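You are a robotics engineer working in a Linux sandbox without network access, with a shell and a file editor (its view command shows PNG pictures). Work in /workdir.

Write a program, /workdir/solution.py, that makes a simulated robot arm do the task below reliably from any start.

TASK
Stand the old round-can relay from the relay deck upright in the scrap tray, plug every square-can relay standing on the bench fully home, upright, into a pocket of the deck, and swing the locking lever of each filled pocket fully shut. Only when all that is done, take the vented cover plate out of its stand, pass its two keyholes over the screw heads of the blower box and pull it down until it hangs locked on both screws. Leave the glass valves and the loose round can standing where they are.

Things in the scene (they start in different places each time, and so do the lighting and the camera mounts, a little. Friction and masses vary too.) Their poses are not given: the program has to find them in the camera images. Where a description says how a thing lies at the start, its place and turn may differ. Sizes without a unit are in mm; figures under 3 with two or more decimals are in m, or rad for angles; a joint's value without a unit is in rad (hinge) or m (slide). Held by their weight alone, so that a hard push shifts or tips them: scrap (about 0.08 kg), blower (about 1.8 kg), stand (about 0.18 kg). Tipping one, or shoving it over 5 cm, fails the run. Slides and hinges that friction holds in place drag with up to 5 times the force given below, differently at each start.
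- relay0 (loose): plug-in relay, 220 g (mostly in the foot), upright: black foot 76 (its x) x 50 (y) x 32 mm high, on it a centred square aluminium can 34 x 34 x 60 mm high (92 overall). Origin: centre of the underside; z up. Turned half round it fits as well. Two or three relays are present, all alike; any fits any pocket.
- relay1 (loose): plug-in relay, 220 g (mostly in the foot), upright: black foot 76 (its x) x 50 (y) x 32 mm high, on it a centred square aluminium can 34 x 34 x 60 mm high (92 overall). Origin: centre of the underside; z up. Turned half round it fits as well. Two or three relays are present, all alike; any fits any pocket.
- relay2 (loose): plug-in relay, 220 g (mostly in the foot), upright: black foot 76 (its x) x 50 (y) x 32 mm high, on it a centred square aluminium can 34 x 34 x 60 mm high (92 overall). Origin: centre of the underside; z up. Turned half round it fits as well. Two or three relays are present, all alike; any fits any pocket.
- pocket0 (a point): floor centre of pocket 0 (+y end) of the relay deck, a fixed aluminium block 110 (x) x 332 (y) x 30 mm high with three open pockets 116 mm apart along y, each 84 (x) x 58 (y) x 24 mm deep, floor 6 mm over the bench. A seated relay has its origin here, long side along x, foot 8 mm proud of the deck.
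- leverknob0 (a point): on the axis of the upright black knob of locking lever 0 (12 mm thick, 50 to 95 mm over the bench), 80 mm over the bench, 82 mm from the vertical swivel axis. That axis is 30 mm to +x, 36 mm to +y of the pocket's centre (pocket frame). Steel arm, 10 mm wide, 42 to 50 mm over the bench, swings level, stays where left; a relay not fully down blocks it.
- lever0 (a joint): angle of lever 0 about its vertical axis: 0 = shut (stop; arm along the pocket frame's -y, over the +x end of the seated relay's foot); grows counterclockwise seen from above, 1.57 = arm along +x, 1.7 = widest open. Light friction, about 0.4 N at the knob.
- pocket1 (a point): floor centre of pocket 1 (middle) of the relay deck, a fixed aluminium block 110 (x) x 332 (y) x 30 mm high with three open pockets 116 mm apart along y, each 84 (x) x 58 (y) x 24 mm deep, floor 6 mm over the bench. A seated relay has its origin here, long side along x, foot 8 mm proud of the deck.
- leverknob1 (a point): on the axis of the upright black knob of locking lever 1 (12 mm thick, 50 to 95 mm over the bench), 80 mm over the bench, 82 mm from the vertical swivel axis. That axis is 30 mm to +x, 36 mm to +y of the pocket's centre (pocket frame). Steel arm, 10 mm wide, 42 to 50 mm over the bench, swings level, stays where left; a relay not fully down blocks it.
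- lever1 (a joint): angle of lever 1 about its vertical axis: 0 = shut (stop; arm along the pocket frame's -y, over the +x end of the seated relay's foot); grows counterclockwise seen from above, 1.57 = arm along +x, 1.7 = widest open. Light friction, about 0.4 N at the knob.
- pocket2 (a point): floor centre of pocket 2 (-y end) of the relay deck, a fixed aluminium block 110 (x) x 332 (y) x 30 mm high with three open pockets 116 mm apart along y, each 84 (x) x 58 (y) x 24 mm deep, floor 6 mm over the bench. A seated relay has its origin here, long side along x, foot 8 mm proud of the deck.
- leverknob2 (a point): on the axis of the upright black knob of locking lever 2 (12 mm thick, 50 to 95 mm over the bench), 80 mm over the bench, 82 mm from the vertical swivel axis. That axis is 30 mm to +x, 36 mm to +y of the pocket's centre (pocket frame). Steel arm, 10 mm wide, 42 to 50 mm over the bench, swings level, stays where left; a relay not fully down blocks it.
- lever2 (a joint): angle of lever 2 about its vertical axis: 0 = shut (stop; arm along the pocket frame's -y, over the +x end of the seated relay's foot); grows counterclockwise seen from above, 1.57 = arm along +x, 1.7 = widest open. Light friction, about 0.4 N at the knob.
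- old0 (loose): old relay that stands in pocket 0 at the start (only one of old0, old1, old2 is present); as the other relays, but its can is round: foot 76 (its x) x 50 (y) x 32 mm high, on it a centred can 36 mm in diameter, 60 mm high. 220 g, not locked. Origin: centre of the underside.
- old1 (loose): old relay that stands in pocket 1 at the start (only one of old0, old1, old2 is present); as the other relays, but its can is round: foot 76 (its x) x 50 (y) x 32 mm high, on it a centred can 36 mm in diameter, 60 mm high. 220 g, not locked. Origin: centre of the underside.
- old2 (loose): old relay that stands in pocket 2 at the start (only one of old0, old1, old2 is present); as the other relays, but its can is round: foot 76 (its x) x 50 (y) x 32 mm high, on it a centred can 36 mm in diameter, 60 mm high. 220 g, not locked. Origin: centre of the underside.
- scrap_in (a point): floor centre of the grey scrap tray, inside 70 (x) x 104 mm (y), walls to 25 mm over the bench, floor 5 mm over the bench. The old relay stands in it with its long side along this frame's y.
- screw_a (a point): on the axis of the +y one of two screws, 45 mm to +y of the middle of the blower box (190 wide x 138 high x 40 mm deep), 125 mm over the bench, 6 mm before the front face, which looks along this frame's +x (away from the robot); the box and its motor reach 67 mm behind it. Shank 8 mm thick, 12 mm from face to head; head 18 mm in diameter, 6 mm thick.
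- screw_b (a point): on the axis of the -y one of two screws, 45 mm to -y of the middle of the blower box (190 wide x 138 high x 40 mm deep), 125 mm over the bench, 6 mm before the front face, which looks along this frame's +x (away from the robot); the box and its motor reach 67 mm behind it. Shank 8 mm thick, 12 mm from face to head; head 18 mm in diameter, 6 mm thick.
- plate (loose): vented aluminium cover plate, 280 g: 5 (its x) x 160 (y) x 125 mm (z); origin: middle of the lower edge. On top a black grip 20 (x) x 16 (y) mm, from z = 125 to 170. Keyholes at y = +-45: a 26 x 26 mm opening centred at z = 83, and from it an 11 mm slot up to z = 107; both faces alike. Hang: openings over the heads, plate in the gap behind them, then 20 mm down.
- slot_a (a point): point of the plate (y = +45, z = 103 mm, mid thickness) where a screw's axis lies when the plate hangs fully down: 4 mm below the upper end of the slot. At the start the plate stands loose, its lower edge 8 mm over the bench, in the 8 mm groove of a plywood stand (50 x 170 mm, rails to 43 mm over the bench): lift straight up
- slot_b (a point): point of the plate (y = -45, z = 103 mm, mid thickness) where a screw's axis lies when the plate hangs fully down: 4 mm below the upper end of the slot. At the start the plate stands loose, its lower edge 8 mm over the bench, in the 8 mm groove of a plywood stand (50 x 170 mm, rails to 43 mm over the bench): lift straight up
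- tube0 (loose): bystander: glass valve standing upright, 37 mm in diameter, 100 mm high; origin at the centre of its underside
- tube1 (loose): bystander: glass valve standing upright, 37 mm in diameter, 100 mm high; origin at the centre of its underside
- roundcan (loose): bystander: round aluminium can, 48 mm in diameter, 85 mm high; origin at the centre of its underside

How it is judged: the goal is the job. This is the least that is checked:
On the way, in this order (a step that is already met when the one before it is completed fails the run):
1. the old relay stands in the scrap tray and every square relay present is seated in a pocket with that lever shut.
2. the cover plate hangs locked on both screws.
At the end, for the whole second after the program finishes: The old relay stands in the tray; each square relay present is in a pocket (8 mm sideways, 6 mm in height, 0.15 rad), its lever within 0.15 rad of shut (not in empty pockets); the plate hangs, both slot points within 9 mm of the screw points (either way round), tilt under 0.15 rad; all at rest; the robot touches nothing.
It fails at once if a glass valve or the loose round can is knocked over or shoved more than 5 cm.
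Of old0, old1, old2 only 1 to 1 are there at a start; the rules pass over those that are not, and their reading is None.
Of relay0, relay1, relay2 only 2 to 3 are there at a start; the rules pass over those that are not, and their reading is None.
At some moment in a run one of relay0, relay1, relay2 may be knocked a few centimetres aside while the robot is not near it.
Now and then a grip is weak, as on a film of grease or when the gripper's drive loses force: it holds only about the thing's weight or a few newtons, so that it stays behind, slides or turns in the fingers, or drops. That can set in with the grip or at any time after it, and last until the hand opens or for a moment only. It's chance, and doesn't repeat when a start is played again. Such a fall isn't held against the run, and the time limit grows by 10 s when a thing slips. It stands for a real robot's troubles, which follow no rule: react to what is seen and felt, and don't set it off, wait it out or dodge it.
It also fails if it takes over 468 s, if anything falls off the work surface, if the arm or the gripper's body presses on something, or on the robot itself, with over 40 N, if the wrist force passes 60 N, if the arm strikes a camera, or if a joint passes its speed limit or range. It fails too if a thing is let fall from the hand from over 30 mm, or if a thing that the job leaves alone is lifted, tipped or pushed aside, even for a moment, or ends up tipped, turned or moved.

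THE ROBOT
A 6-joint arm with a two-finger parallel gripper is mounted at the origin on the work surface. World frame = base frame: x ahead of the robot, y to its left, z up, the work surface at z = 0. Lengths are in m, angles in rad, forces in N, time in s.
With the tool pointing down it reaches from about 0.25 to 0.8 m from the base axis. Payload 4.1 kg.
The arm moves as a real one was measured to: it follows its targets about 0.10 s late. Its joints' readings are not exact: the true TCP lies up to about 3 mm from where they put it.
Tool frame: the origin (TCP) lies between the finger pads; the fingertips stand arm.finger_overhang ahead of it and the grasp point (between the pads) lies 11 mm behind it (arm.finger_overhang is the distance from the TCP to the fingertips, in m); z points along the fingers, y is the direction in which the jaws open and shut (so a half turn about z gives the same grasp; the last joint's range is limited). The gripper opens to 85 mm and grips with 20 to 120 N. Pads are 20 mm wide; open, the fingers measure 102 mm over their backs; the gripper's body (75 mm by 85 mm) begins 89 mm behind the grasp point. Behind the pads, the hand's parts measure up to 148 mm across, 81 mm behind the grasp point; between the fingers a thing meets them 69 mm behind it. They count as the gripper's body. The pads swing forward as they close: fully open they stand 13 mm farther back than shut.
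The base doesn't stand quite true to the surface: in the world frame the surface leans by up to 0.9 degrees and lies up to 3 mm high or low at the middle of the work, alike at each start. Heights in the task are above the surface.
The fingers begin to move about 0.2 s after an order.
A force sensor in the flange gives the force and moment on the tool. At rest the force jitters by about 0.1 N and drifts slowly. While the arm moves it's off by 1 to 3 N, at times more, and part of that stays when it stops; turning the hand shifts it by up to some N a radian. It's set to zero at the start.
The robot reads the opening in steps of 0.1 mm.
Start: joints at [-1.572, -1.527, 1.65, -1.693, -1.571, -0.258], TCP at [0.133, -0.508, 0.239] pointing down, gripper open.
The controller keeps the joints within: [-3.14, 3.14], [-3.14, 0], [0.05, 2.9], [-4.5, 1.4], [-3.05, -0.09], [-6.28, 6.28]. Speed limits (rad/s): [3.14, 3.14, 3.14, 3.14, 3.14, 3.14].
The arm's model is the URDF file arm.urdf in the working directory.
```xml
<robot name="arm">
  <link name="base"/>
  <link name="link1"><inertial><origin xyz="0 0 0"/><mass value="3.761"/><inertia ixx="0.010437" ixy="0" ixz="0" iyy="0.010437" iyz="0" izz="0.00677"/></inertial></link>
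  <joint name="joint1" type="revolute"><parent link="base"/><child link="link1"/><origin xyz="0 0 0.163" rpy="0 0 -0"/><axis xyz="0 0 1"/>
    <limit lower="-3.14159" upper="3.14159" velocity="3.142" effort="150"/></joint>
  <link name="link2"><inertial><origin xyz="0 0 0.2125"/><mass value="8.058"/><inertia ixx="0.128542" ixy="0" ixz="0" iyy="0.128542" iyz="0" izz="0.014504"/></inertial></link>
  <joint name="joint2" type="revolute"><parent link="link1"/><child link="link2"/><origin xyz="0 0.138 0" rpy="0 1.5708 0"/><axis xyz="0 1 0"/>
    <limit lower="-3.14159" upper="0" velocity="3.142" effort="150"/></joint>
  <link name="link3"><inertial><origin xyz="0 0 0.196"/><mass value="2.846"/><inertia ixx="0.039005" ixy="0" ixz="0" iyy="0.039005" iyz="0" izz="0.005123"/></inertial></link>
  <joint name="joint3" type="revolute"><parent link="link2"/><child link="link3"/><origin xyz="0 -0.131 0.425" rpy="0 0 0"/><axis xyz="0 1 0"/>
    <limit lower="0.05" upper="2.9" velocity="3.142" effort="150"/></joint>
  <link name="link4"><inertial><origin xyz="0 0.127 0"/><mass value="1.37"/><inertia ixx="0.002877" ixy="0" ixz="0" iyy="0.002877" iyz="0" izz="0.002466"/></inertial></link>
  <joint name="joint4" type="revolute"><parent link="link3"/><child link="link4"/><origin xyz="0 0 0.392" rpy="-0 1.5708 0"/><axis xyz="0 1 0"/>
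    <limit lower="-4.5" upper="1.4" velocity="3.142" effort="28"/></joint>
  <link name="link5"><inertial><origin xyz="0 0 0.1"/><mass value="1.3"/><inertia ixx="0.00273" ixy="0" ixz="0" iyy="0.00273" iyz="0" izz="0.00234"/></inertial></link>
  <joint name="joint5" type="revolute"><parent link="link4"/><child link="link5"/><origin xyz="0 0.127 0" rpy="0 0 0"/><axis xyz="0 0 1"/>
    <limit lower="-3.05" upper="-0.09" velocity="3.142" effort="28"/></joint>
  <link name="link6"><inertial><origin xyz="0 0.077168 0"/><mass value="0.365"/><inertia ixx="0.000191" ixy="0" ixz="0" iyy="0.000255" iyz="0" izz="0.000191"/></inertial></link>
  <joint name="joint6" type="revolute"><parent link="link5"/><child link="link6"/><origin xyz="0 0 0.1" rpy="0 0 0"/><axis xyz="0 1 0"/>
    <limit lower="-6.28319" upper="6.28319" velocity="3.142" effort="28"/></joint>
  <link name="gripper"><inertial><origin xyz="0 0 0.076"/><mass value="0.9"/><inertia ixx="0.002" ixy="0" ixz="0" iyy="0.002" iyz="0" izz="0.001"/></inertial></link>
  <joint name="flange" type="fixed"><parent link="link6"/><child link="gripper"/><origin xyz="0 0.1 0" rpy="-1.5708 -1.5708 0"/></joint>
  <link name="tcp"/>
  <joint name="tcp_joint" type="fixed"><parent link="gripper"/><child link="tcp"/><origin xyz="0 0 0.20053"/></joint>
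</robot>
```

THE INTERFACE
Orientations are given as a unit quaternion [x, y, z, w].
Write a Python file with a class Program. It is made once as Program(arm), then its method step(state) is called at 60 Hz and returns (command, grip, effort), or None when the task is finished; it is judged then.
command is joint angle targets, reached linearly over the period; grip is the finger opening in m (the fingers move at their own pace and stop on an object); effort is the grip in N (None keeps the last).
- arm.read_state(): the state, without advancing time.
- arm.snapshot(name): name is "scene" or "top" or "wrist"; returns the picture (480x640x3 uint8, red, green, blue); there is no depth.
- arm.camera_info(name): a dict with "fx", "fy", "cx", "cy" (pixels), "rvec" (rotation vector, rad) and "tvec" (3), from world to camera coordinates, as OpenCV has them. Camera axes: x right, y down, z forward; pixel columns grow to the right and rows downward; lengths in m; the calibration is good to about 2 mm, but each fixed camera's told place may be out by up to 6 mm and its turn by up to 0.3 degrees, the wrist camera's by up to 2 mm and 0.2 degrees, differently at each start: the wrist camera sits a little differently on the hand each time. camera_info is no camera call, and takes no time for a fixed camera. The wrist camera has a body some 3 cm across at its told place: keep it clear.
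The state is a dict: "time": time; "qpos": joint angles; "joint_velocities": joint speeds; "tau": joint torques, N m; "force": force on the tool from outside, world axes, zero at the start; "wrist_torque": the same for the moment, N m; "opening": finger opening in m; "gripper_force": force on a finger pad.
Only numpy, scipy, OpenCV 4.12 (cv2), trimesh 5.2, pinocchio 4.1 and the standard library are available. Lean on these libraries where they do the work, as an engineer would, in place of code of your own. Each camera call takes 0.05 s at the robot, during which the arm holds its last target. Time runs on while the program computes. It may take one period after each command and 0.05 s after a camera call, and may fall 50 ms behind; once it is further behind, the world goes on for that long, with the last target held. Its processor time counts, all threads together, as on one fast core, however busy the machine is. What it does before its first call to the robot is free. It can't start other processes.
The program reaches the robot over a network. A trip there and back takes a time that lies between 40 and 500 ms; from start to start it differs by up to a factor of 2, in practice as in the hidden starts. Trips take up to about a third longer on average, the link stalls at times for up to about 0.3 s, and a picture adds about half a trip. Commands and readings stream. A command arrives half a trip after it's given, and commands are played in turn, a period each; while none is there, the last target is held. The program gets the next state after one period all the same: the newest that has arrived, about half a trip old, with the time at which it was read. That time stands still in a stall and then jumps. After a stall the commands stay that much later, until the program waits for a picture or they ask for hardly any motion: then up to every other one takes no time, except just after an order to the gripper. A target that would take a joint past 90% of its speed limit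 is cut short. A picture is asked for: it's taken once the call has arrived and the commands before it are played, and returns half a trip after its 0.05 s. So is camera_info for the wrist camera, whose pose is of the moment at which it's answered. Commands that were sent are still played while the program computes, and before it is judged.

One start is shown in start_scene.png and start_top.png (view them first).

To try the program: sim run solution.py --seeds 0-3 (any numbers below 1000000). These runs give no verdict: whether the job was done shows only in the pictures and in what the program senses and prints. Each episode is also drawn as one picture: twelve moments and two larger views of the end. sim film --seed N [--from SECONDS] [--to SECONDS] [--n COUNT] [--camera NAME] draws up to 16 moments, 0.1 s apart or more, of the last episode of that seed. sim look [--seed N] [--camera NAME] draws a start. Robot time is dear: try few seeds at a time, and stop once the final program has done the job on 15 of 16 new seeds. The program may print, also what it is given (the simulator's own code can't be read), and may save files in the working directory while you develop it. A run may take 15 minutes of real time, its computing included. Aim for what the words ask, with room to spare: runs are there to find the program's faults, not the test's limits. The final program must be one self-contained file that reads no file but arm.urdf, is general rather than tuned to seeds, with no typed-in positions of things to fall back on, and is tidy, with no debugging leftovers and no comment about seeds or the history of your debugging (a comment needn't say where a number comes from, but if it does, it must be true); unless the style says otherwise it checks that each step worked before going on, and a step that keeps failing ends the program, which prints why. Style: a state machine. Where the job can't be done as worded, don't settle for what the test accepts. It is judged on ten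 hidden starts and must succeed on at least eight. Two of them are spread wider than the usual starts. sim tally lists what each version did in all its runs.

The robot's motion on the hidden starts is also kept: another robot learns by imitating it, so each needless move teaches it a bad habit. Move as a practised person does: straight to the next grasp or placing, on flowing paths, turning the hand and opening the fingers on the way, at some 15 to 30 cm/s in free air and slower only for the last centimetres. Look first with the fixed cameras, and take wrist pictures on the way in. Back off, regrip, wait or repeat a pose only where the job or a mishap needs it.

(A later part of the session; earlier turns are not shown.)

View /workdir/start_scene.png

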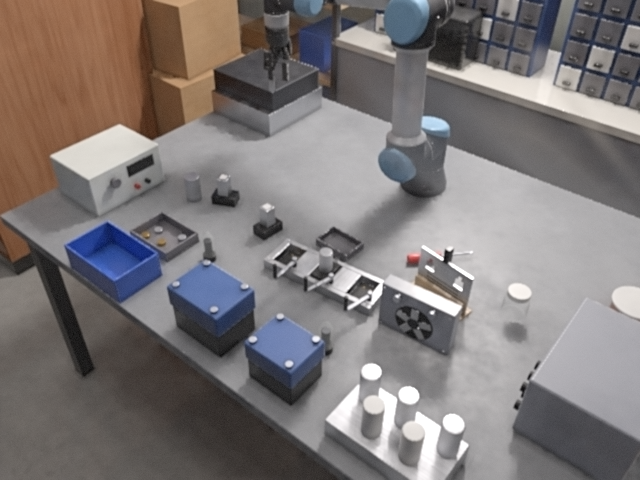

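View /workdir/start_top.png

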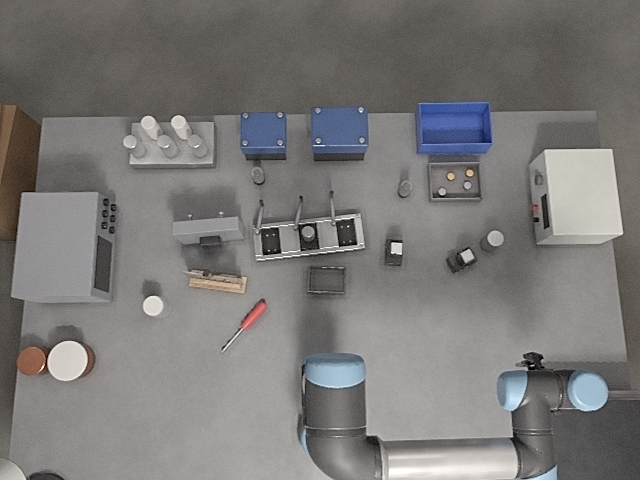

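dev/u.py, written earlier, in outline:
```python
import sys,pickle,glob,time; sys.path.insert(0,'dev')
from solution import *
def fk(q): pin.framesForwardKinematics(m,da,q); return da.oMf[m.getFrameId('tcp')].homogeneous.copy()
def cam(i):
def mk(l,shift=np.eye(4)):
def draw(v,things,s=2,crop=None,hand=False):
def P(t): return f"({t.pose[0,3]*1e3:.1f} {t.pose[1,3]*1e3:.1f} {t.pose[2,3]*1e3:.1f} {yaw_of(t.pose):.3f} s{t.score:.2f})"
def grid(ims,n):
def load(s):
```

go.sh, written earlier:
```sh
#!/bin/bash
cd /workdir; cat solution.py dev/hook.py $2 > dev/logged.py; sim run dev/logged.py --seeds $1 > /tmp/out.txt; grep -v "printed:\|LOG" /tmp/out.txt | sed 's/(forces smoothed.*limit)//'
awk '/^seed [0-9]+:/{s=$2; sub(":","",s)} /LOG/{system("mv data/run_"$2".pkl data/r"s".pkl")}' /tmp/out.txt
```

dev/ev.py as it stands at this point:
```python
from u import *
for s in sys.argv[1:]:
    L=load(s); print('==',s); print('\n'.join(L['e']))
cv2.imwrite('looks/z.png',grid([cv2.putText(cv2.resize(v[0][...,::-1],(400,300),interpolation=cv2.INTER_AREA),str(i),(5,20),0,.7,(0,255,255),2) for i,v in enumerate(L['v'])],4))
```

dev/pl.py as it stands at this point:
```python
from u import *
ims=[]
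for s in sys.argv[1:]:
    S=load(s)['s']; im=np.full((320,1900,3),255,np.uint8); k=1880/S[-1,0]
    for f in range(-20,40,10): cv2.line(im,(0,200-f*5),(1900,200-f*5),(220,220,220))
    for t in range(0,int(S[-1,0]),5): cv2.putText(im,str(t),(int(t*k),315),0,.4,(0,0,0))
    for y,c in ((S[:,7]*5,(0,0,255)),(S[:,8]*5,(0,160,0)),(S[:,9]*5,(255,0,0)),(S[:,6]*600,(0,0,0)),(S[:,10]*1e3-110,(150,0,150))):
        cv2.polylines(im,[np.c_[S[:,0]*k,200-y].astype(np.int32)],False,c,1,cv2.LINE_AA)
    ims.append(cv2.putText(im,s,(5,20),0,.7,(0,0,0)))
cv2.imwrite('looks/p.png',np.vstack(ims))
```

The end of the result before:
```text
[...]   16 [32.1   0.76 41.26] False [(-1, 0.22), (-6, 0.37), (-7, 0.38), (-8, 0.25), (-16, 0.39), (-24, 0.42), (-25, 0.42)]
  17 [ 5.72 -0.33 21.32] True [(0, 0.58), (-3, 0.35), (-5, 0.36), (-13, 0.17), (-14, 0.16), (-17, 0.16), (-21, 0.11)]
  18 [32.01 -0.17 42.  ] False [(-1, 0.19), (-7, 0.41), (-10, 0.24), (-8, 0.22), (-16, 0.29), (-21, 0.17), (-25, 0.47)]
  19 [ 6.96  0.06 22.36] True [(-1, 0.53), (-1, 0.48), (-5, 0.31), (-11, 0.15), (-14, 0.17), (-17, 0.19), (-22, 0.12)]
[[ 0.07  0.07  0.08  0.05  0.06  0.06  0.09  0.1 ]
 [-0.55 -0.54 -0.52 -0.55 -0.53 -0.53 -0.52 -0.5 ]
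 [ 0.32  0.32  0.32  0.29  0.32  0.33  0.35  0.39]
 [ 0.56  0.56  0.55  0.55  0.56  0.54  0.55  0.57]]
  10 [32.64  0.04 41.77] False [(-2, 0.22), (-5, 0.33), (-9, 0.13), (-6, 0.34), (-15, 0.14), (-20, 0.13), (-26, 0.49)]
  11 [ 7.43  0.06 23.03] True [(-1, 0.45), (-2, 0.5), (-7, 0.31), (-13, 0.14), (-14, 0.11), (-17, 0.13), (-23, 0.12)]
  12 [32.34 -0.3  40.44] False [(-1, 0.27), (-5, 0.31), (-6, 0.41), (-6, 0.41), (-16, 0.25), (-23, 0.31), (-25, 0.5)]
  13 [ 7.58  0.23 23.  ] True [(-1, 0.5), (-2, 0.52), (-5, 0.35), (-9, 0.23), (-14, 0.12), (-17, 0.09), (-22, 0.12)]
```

```bash
cd /workdir; dev/go.sh 4-7; python3 dev/pl.py 4 5 6 7; cp $(ls -t pics/film_*_4.png | head -1) looks/f.png
```

View /workdir/looks/f.png

```text
seed 4: ran (67.58 s, 5.08 s of it while the program computed)
  peaks : {'wrist_N': 8.7, 'joint_speed': 0.53}
    Done.
seed 5: ran (52.44 s, 2.88 s of it while the program computed)
  peaks : {'wrist_N': 7.71, 'joint_speed': 0.59}
    Done.
seed 6: ran (64.48 s, 4.08 s of it while the program computed)
  peaks : {'wrist_N': 15.46, 'joint_speed': 0.54}
    Done.
seed 7: ran (87.81 s, 6.79 s of it while the program computed)
  peaks : {'wrist_N': 20.57, 'joint_speed': 0.51}
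    19.7 s: the relay slipped out of the fingers.
    28.7 s: the relay came down early.
    33.2 s: the relay came down early.
    75.3 s: the plate did not go onto the screws.
    78.7 s: the screws are not seen behind the plate.
    80.8 s: the screws are not seen behind the plate.
    83.9 s: the screws are not seen behind the plate.
    86.1 s: the screws are not seen behind the plate.
    Stopped in hang_plate: the screws are not seen behind the plate, 4 times.
seed 4 drawn, picture: /workdir/pics/film_38_4.png
seed 5 drawn, picture: /workdir/pics/film_38_5.png
seed 6 drawn, picture: /workdir/pics/film_38_6.png
seed 7 drawn, picture: /workdir/pics/film_38_7.png
4 run
```

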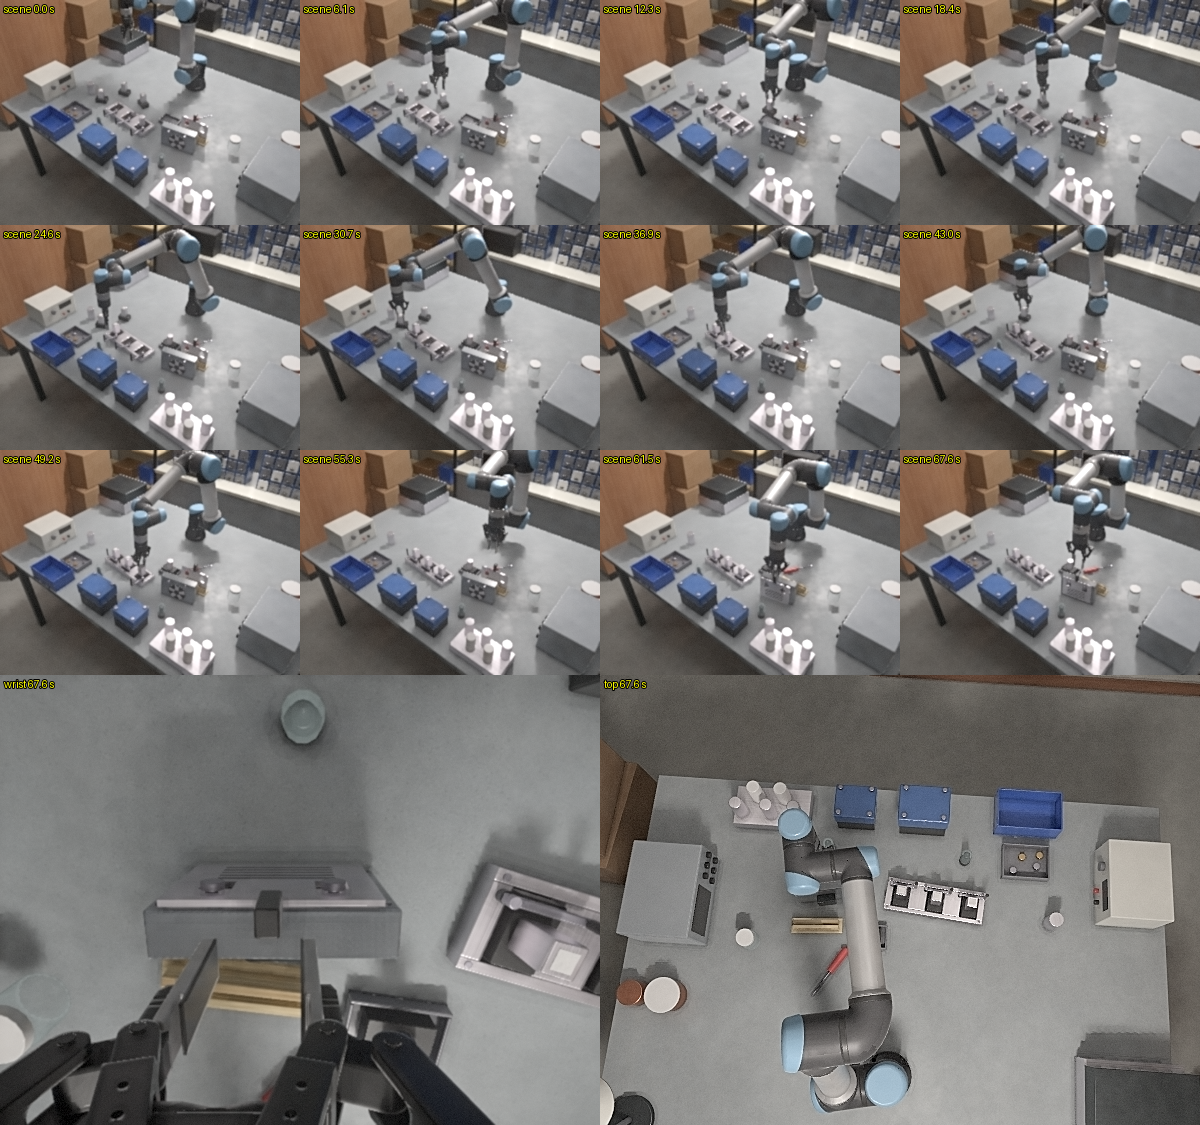

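```bash
cd /workdir; python3 dev/ev.py 7 | sed -n '14,200p' | sed 's/ r-\?0.000 p-\?0.000//'; python3 dev/pl.py 7; python3 -c "
import cv2,numpy as np
a=cv2.imread('looks/z.png')[300:1800];b=cv2.imread('looks/p.png');cv2.imwrite('looks/z.png',np.vstack([a,cv2.resize(b,(1600,300))]))"
```

View /workdir/looks/z.png

```text
  view 3 t=11.77 lag 0.24
   inhand OLD_RELAY(1.5 0.0 -2.2 y0.002 s0.65)
   refine TRAY(397.4 137.8 -0.0 y0.012 s0.46) moved 3.2 snug 0.34
13.77 pick_relay
  view 4 t=16.77 lag 0.01
   refine RELAY(368.7 -234.6 -0.0 y-0.098 s0.73) moved 1.6 snug 0.54
18.63 place_relay
  MISHAP the relay slipped out of the fingers
19.68 recover
  view 5 t=21.30 lag 0.02
   lever 0 1.361 False
   lever 1 1.501 False
   lever 2 1.163 False
   fallen RELAY(367.3 -232.9 -2.3 r-0.009 p-0.008 y3.042 s0.78)
20.57 pick_relay
  view 6 t=23.12 lag 0.01
   refine RELAY(368.2 -233.8 -2.3 r0.009 p0.008 y-0.099 s0.69) moved 1.3 snug 0.58
24.89 place_relay
  view 7 t=27.21 lag 0.22
   inhand RELAY(-0.0 7.2 1.5 y0.030 s0.56)
   refine DECK(504.7 -110.2 0.0 y0.100 s0.80) moved 2.4 snug 0.75
   lever 2 1.189 True
  MISHAP the relay came down early
  view 8 t=29.63 lag 0.36
   inhand RELAY(-2.3 -15.6 23.7 r-0.380 p0.016 y-0.020 s0.69)
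  view 9 t=31.78 lag 0.17
   inhand RELAY(1.5 3.1 -5.0 y-0.003 s0.69)
   refine DECK(504.1 -109.0 0.0 y0.101 s0.81) moved 1.3 snug 0.81
   lever 2 1.186 True
  MISHAP the relay came down early
  view 10 t=34.05 lag 1.14
   inhand RELAY(0.0 -3.7 4.3 y-0.016 s0.58)
34.34 shut_lever
37.50 pick_relay
  view 11 t=39.70 lag 0.01
   refine RELAY(547.9 -385.2 0.0 y-0.929 s0.63) moved 0.5 snug 0.52
41.51 place_relay
  view 12 t=44.56 lag 0.26
   inhand RELAY(-0.2 -0.4 -0.9 y0.006 s0.56)
   refine DECK(505.0 -110.0 0.0 y0.099 s0.95) moved 1.4 snug 0.88
   lever 1 1.535 True
46.57 shut_lever
50.02 pick_relay
  view 13 t=52.56 lag 0.01
   refine RELAY(349.3 -419.7 -0.0 y-0.744 s0.03) moved 1.1 snug 0.08
54.64 place_relay
  view 14 t=58.38 lag 0.15
   inhand RELAY(0.1 0.7 -0.8 y-0.005 s0.56)
   refine DECK(505.0 -110.0 0.0 y0.098 s0.93) moved 0.1 snug 0.89
   lever 0 1.382 True
60.29 shut_lever
63.60 pick_plate
  view 15 t=67.17 lag 0.00
   refine RELAY(493.7 5.5 6.0 y0.098 s0.00) moved 0.0 snug 0.00
   refine RELAY(505.0 -110.0 6.0 y0.098 s0.00) moved 0.0 snug 0.00
   refine RELAY(516.4 -225.4 6.0 y0.098 s0.00) moved 0.0 snug 0.00
   refine OLD_RELAY(399.2 138.2 5.0 y1.818 s0.53) moved 1.9 snug 0.48
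  view 16 t=67.17 fixed
   refine RELAY(495.5 4.8 6.0 y0.059 s0.56) moved 1.9 snug 0.42
   lever 0 0.023 True
   refine RELAY(508.4 -111.4 6.0 y0.115 s0.60) moved 3.7 snug 0.49
   lever 1 0.013 True
   refine RELAY(516.4 -227.3 6.0 y0.110 s0.63) moved 1.8 snug 0.51
   lever 2 0.015 True
   refine BLOWER(559.0 307.7 0.0 y-0.416 s0.72) moved 1.8 snug 0.74
   refine PLATE_IN_STAND(413.2 390.8 8.0 y0.032 s0.69) moved 2.3 snug 0.68
70.07 hang_plate
  view 17 t=73.03 lag 0.32
   inhand PLATE(0.1 -0.6 -1.0 y-0.003 s0.63)
   refine BLOWER(558.8 307.7 0.0 y-0.422 s0.41) moved 0.2 snug 0.52
   refine BLOWER(558.8 307.7 -0.0 y-0.423 s0.40) moved 0.0 snug 0.52
  view 18 t=75.29 lag 0.30
   inhand PLATE(-58.0 9.0 -23.5 r0.037 p0.360 y0.003 s0.65)
  MISHAP the plate did not go onto the screws
  view 19 t=78.68 lag 3.46
   inhand PLATE(2.4 -1.2 -5.1 y0.000 s0.76)
   refine BLOWER(568.8 308.0 -0.0 y-0.441 s0.20) moved 10.1 snug 0.23
   refine BLOWER(568.3 307.3 -0.0 y-0.445 s0.22) moved 0.9 snug 0.23
  MISHAP the screws are not seen behind the plate
  view 20 t=78.68 fixed
   refine BLOWER(571.5 293.7 -0.0 y-0.193 s0.14) moved 19.0 snug 0.33
  view 21 t=80.75 lag 3.41
   inhand PLATE(-9.4 0.4 24.2 r0.003 p0.038 y0.001 s0.87)
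   refine BLOWER(564.8 291.0 0.0 y-0.195 s0.13) moved 7.2 snug 0.20
   refine BLOWER(564.4 289.0 0.0 y-0.192 s0.15) moved 2.1 snug 0.20
  MISHAP the screws are not seen behind the plate
  view 22 t=80.75 fixed
   refine BLOWER(581.6 270.2 -0.0 y-0.361 s0.24) moved 25.5 snug 0.31
  view 23 t=83.92 lag 0.28
   inhand PLATE(0.5 -0.3 -0.8 y0.001 s0.84)
   refine BLOWER(595.3 271.5 -0.0 y-0.280 s0.33) moved 13.7 snug 0.25
   refine BLOWER(596.0 274.1 -0.0 y-0.272 s0.34) moved 2.6 snug 0.24
  MISHAP the screws are not seen behind the plate
  view 24 t=83.92 fixed
   refine BLOWER(606.7 247.5 -0.0 y-0.390 s0.23) moved 33.8 snug 0.38
  view 25 t=86.10 lag 1.27
   inhand PLATE(-0.9 1.3 -1.3 y-0.003 s0.86)
   refine BLOWER(606.7 249.5 -0.0 y-0.367 s0.08) moved 2.0 snug 0.14
   refine BLOWER(605.5 244.5 -0.0 y-0.322 s0.20) moved 5.2 snug 0.31
  MISHAP the screws are not seen behind the plate
85.45 None
```

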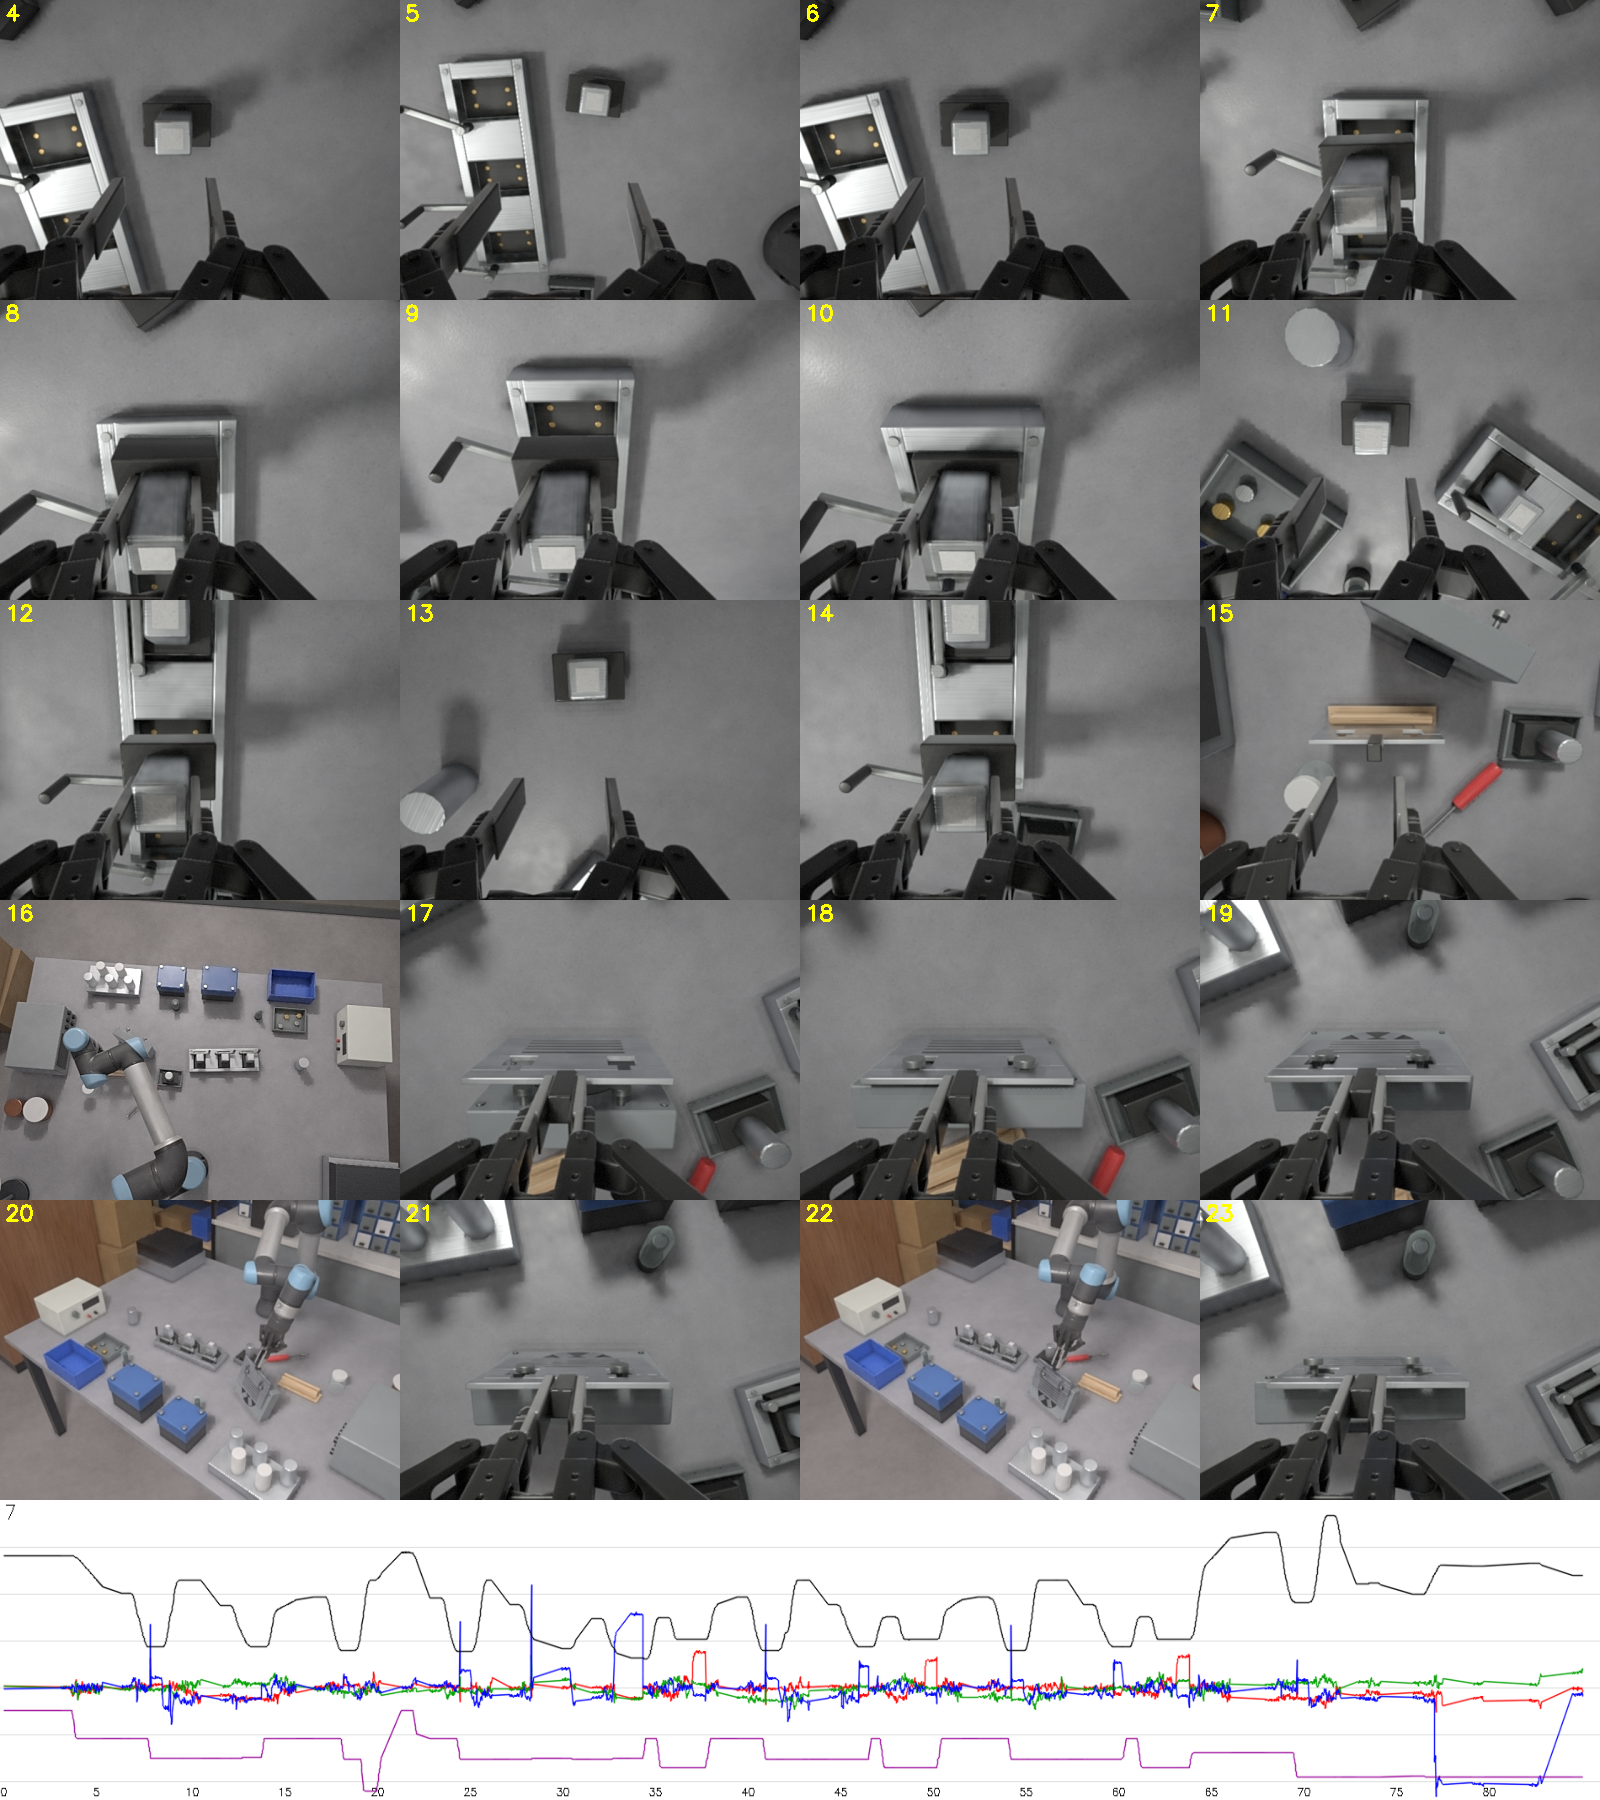

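```bash
cd /workdir; mkdir -p data/keep; for s in 0 1 2 3 4 5 6 7; do cp data/r$s.pkl data/rA$s.pkl; done; python3 - <<'E'
import sys; sys.path.insert(0,'dev')
from u import *
for s in (4,5,6,7):
    S=load(s)['s']; m=(S[:,11]>15)&(S[:,12]==0); i=np.nonzero(np.diff(m))[0]+1
    print(s,*[f"[{S[a,0]:.0f}s g {S[a+8:b,11].min():.1f}-{S[a+8:b,11].max():.1f} end {S[b-1,11]:.1f} o {np.ptp(S[a+8:b,10])*1e3:.2f}]" for a,b in zip(i[::2],i[1::2]) if b>a+9])
L=load(7); ims=[]
for k,sh in ((7,RELAY),(18,PLATE)):
    v=vw(L,k); G=HANDLING[sh].grasp; g=Thing(sh,v.hand[0].pose@inverse(G)); r=see_in_hand(v,sh,G); f=fit(g,v,LEVEL); print(v.snugness(f),f.score,v.agreement(r))
    ims+=[draw(v,[x],4,(160,190,400,400)) if k==7 else draw(v,[x],2,(40,190,520,400)) for x in (f,r)]
cv2.imwrite('looks/z.png',grid(ims,2))
E
```

View /workdir/looks/z.png

```text
4 [9s g 20.6-21.0 end 20.7 o 0.00] [18s g 20.2-20.8 end 20.2 o 0.00] [30s g 20.7-21.1 end 20.7 o 0.00] [43s g 18.6-24.6 end 24.6 o 0.33] [59s g 31.8-32.3 end 31.9 o 0.00]
5 [9s g 20.6-21.0 end 20.6 o 0.00] [18s g 20.4-20.8 end 20.4 o 0.00] [29s g 20.4-20.9 end 20.5 o 0.00] [44s g 32.3-32.9 end 32.3 o 0.00]
6 [8s g 20.7-21.1 end 20.7 o 0.00] [18s g 20.2-20.7 end 20.3 o 0.00] [29s g 20.7-21.3 end 20.7 o 0.00] [41s g 20.4-20.8 end 20.4 o 0.11] [56s g 31.6-32.1 end 31.6 o 0.00]
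7 [8s g 20.4-20.8 end 20.4 o 0.00] [19s g 15.4-20.3 end 15.4 o 0.22] [25s g 19.7-20.2 end 19.8 o 0.00] [31s g 24.2-24.2 end 24.2 o 0.00] [41s g 20.8-21.2 end 20.8 o 0.00] [55s g 20.3-20.7 end 20.3 o 0.00] [70s g 32.3-32.8 end 32.3 o 0.00]
0.4755351382661911 0.60439915121092 0.5521788629325719
0.48061792530734976 0.5133391506229948 0.7813398348365481
```

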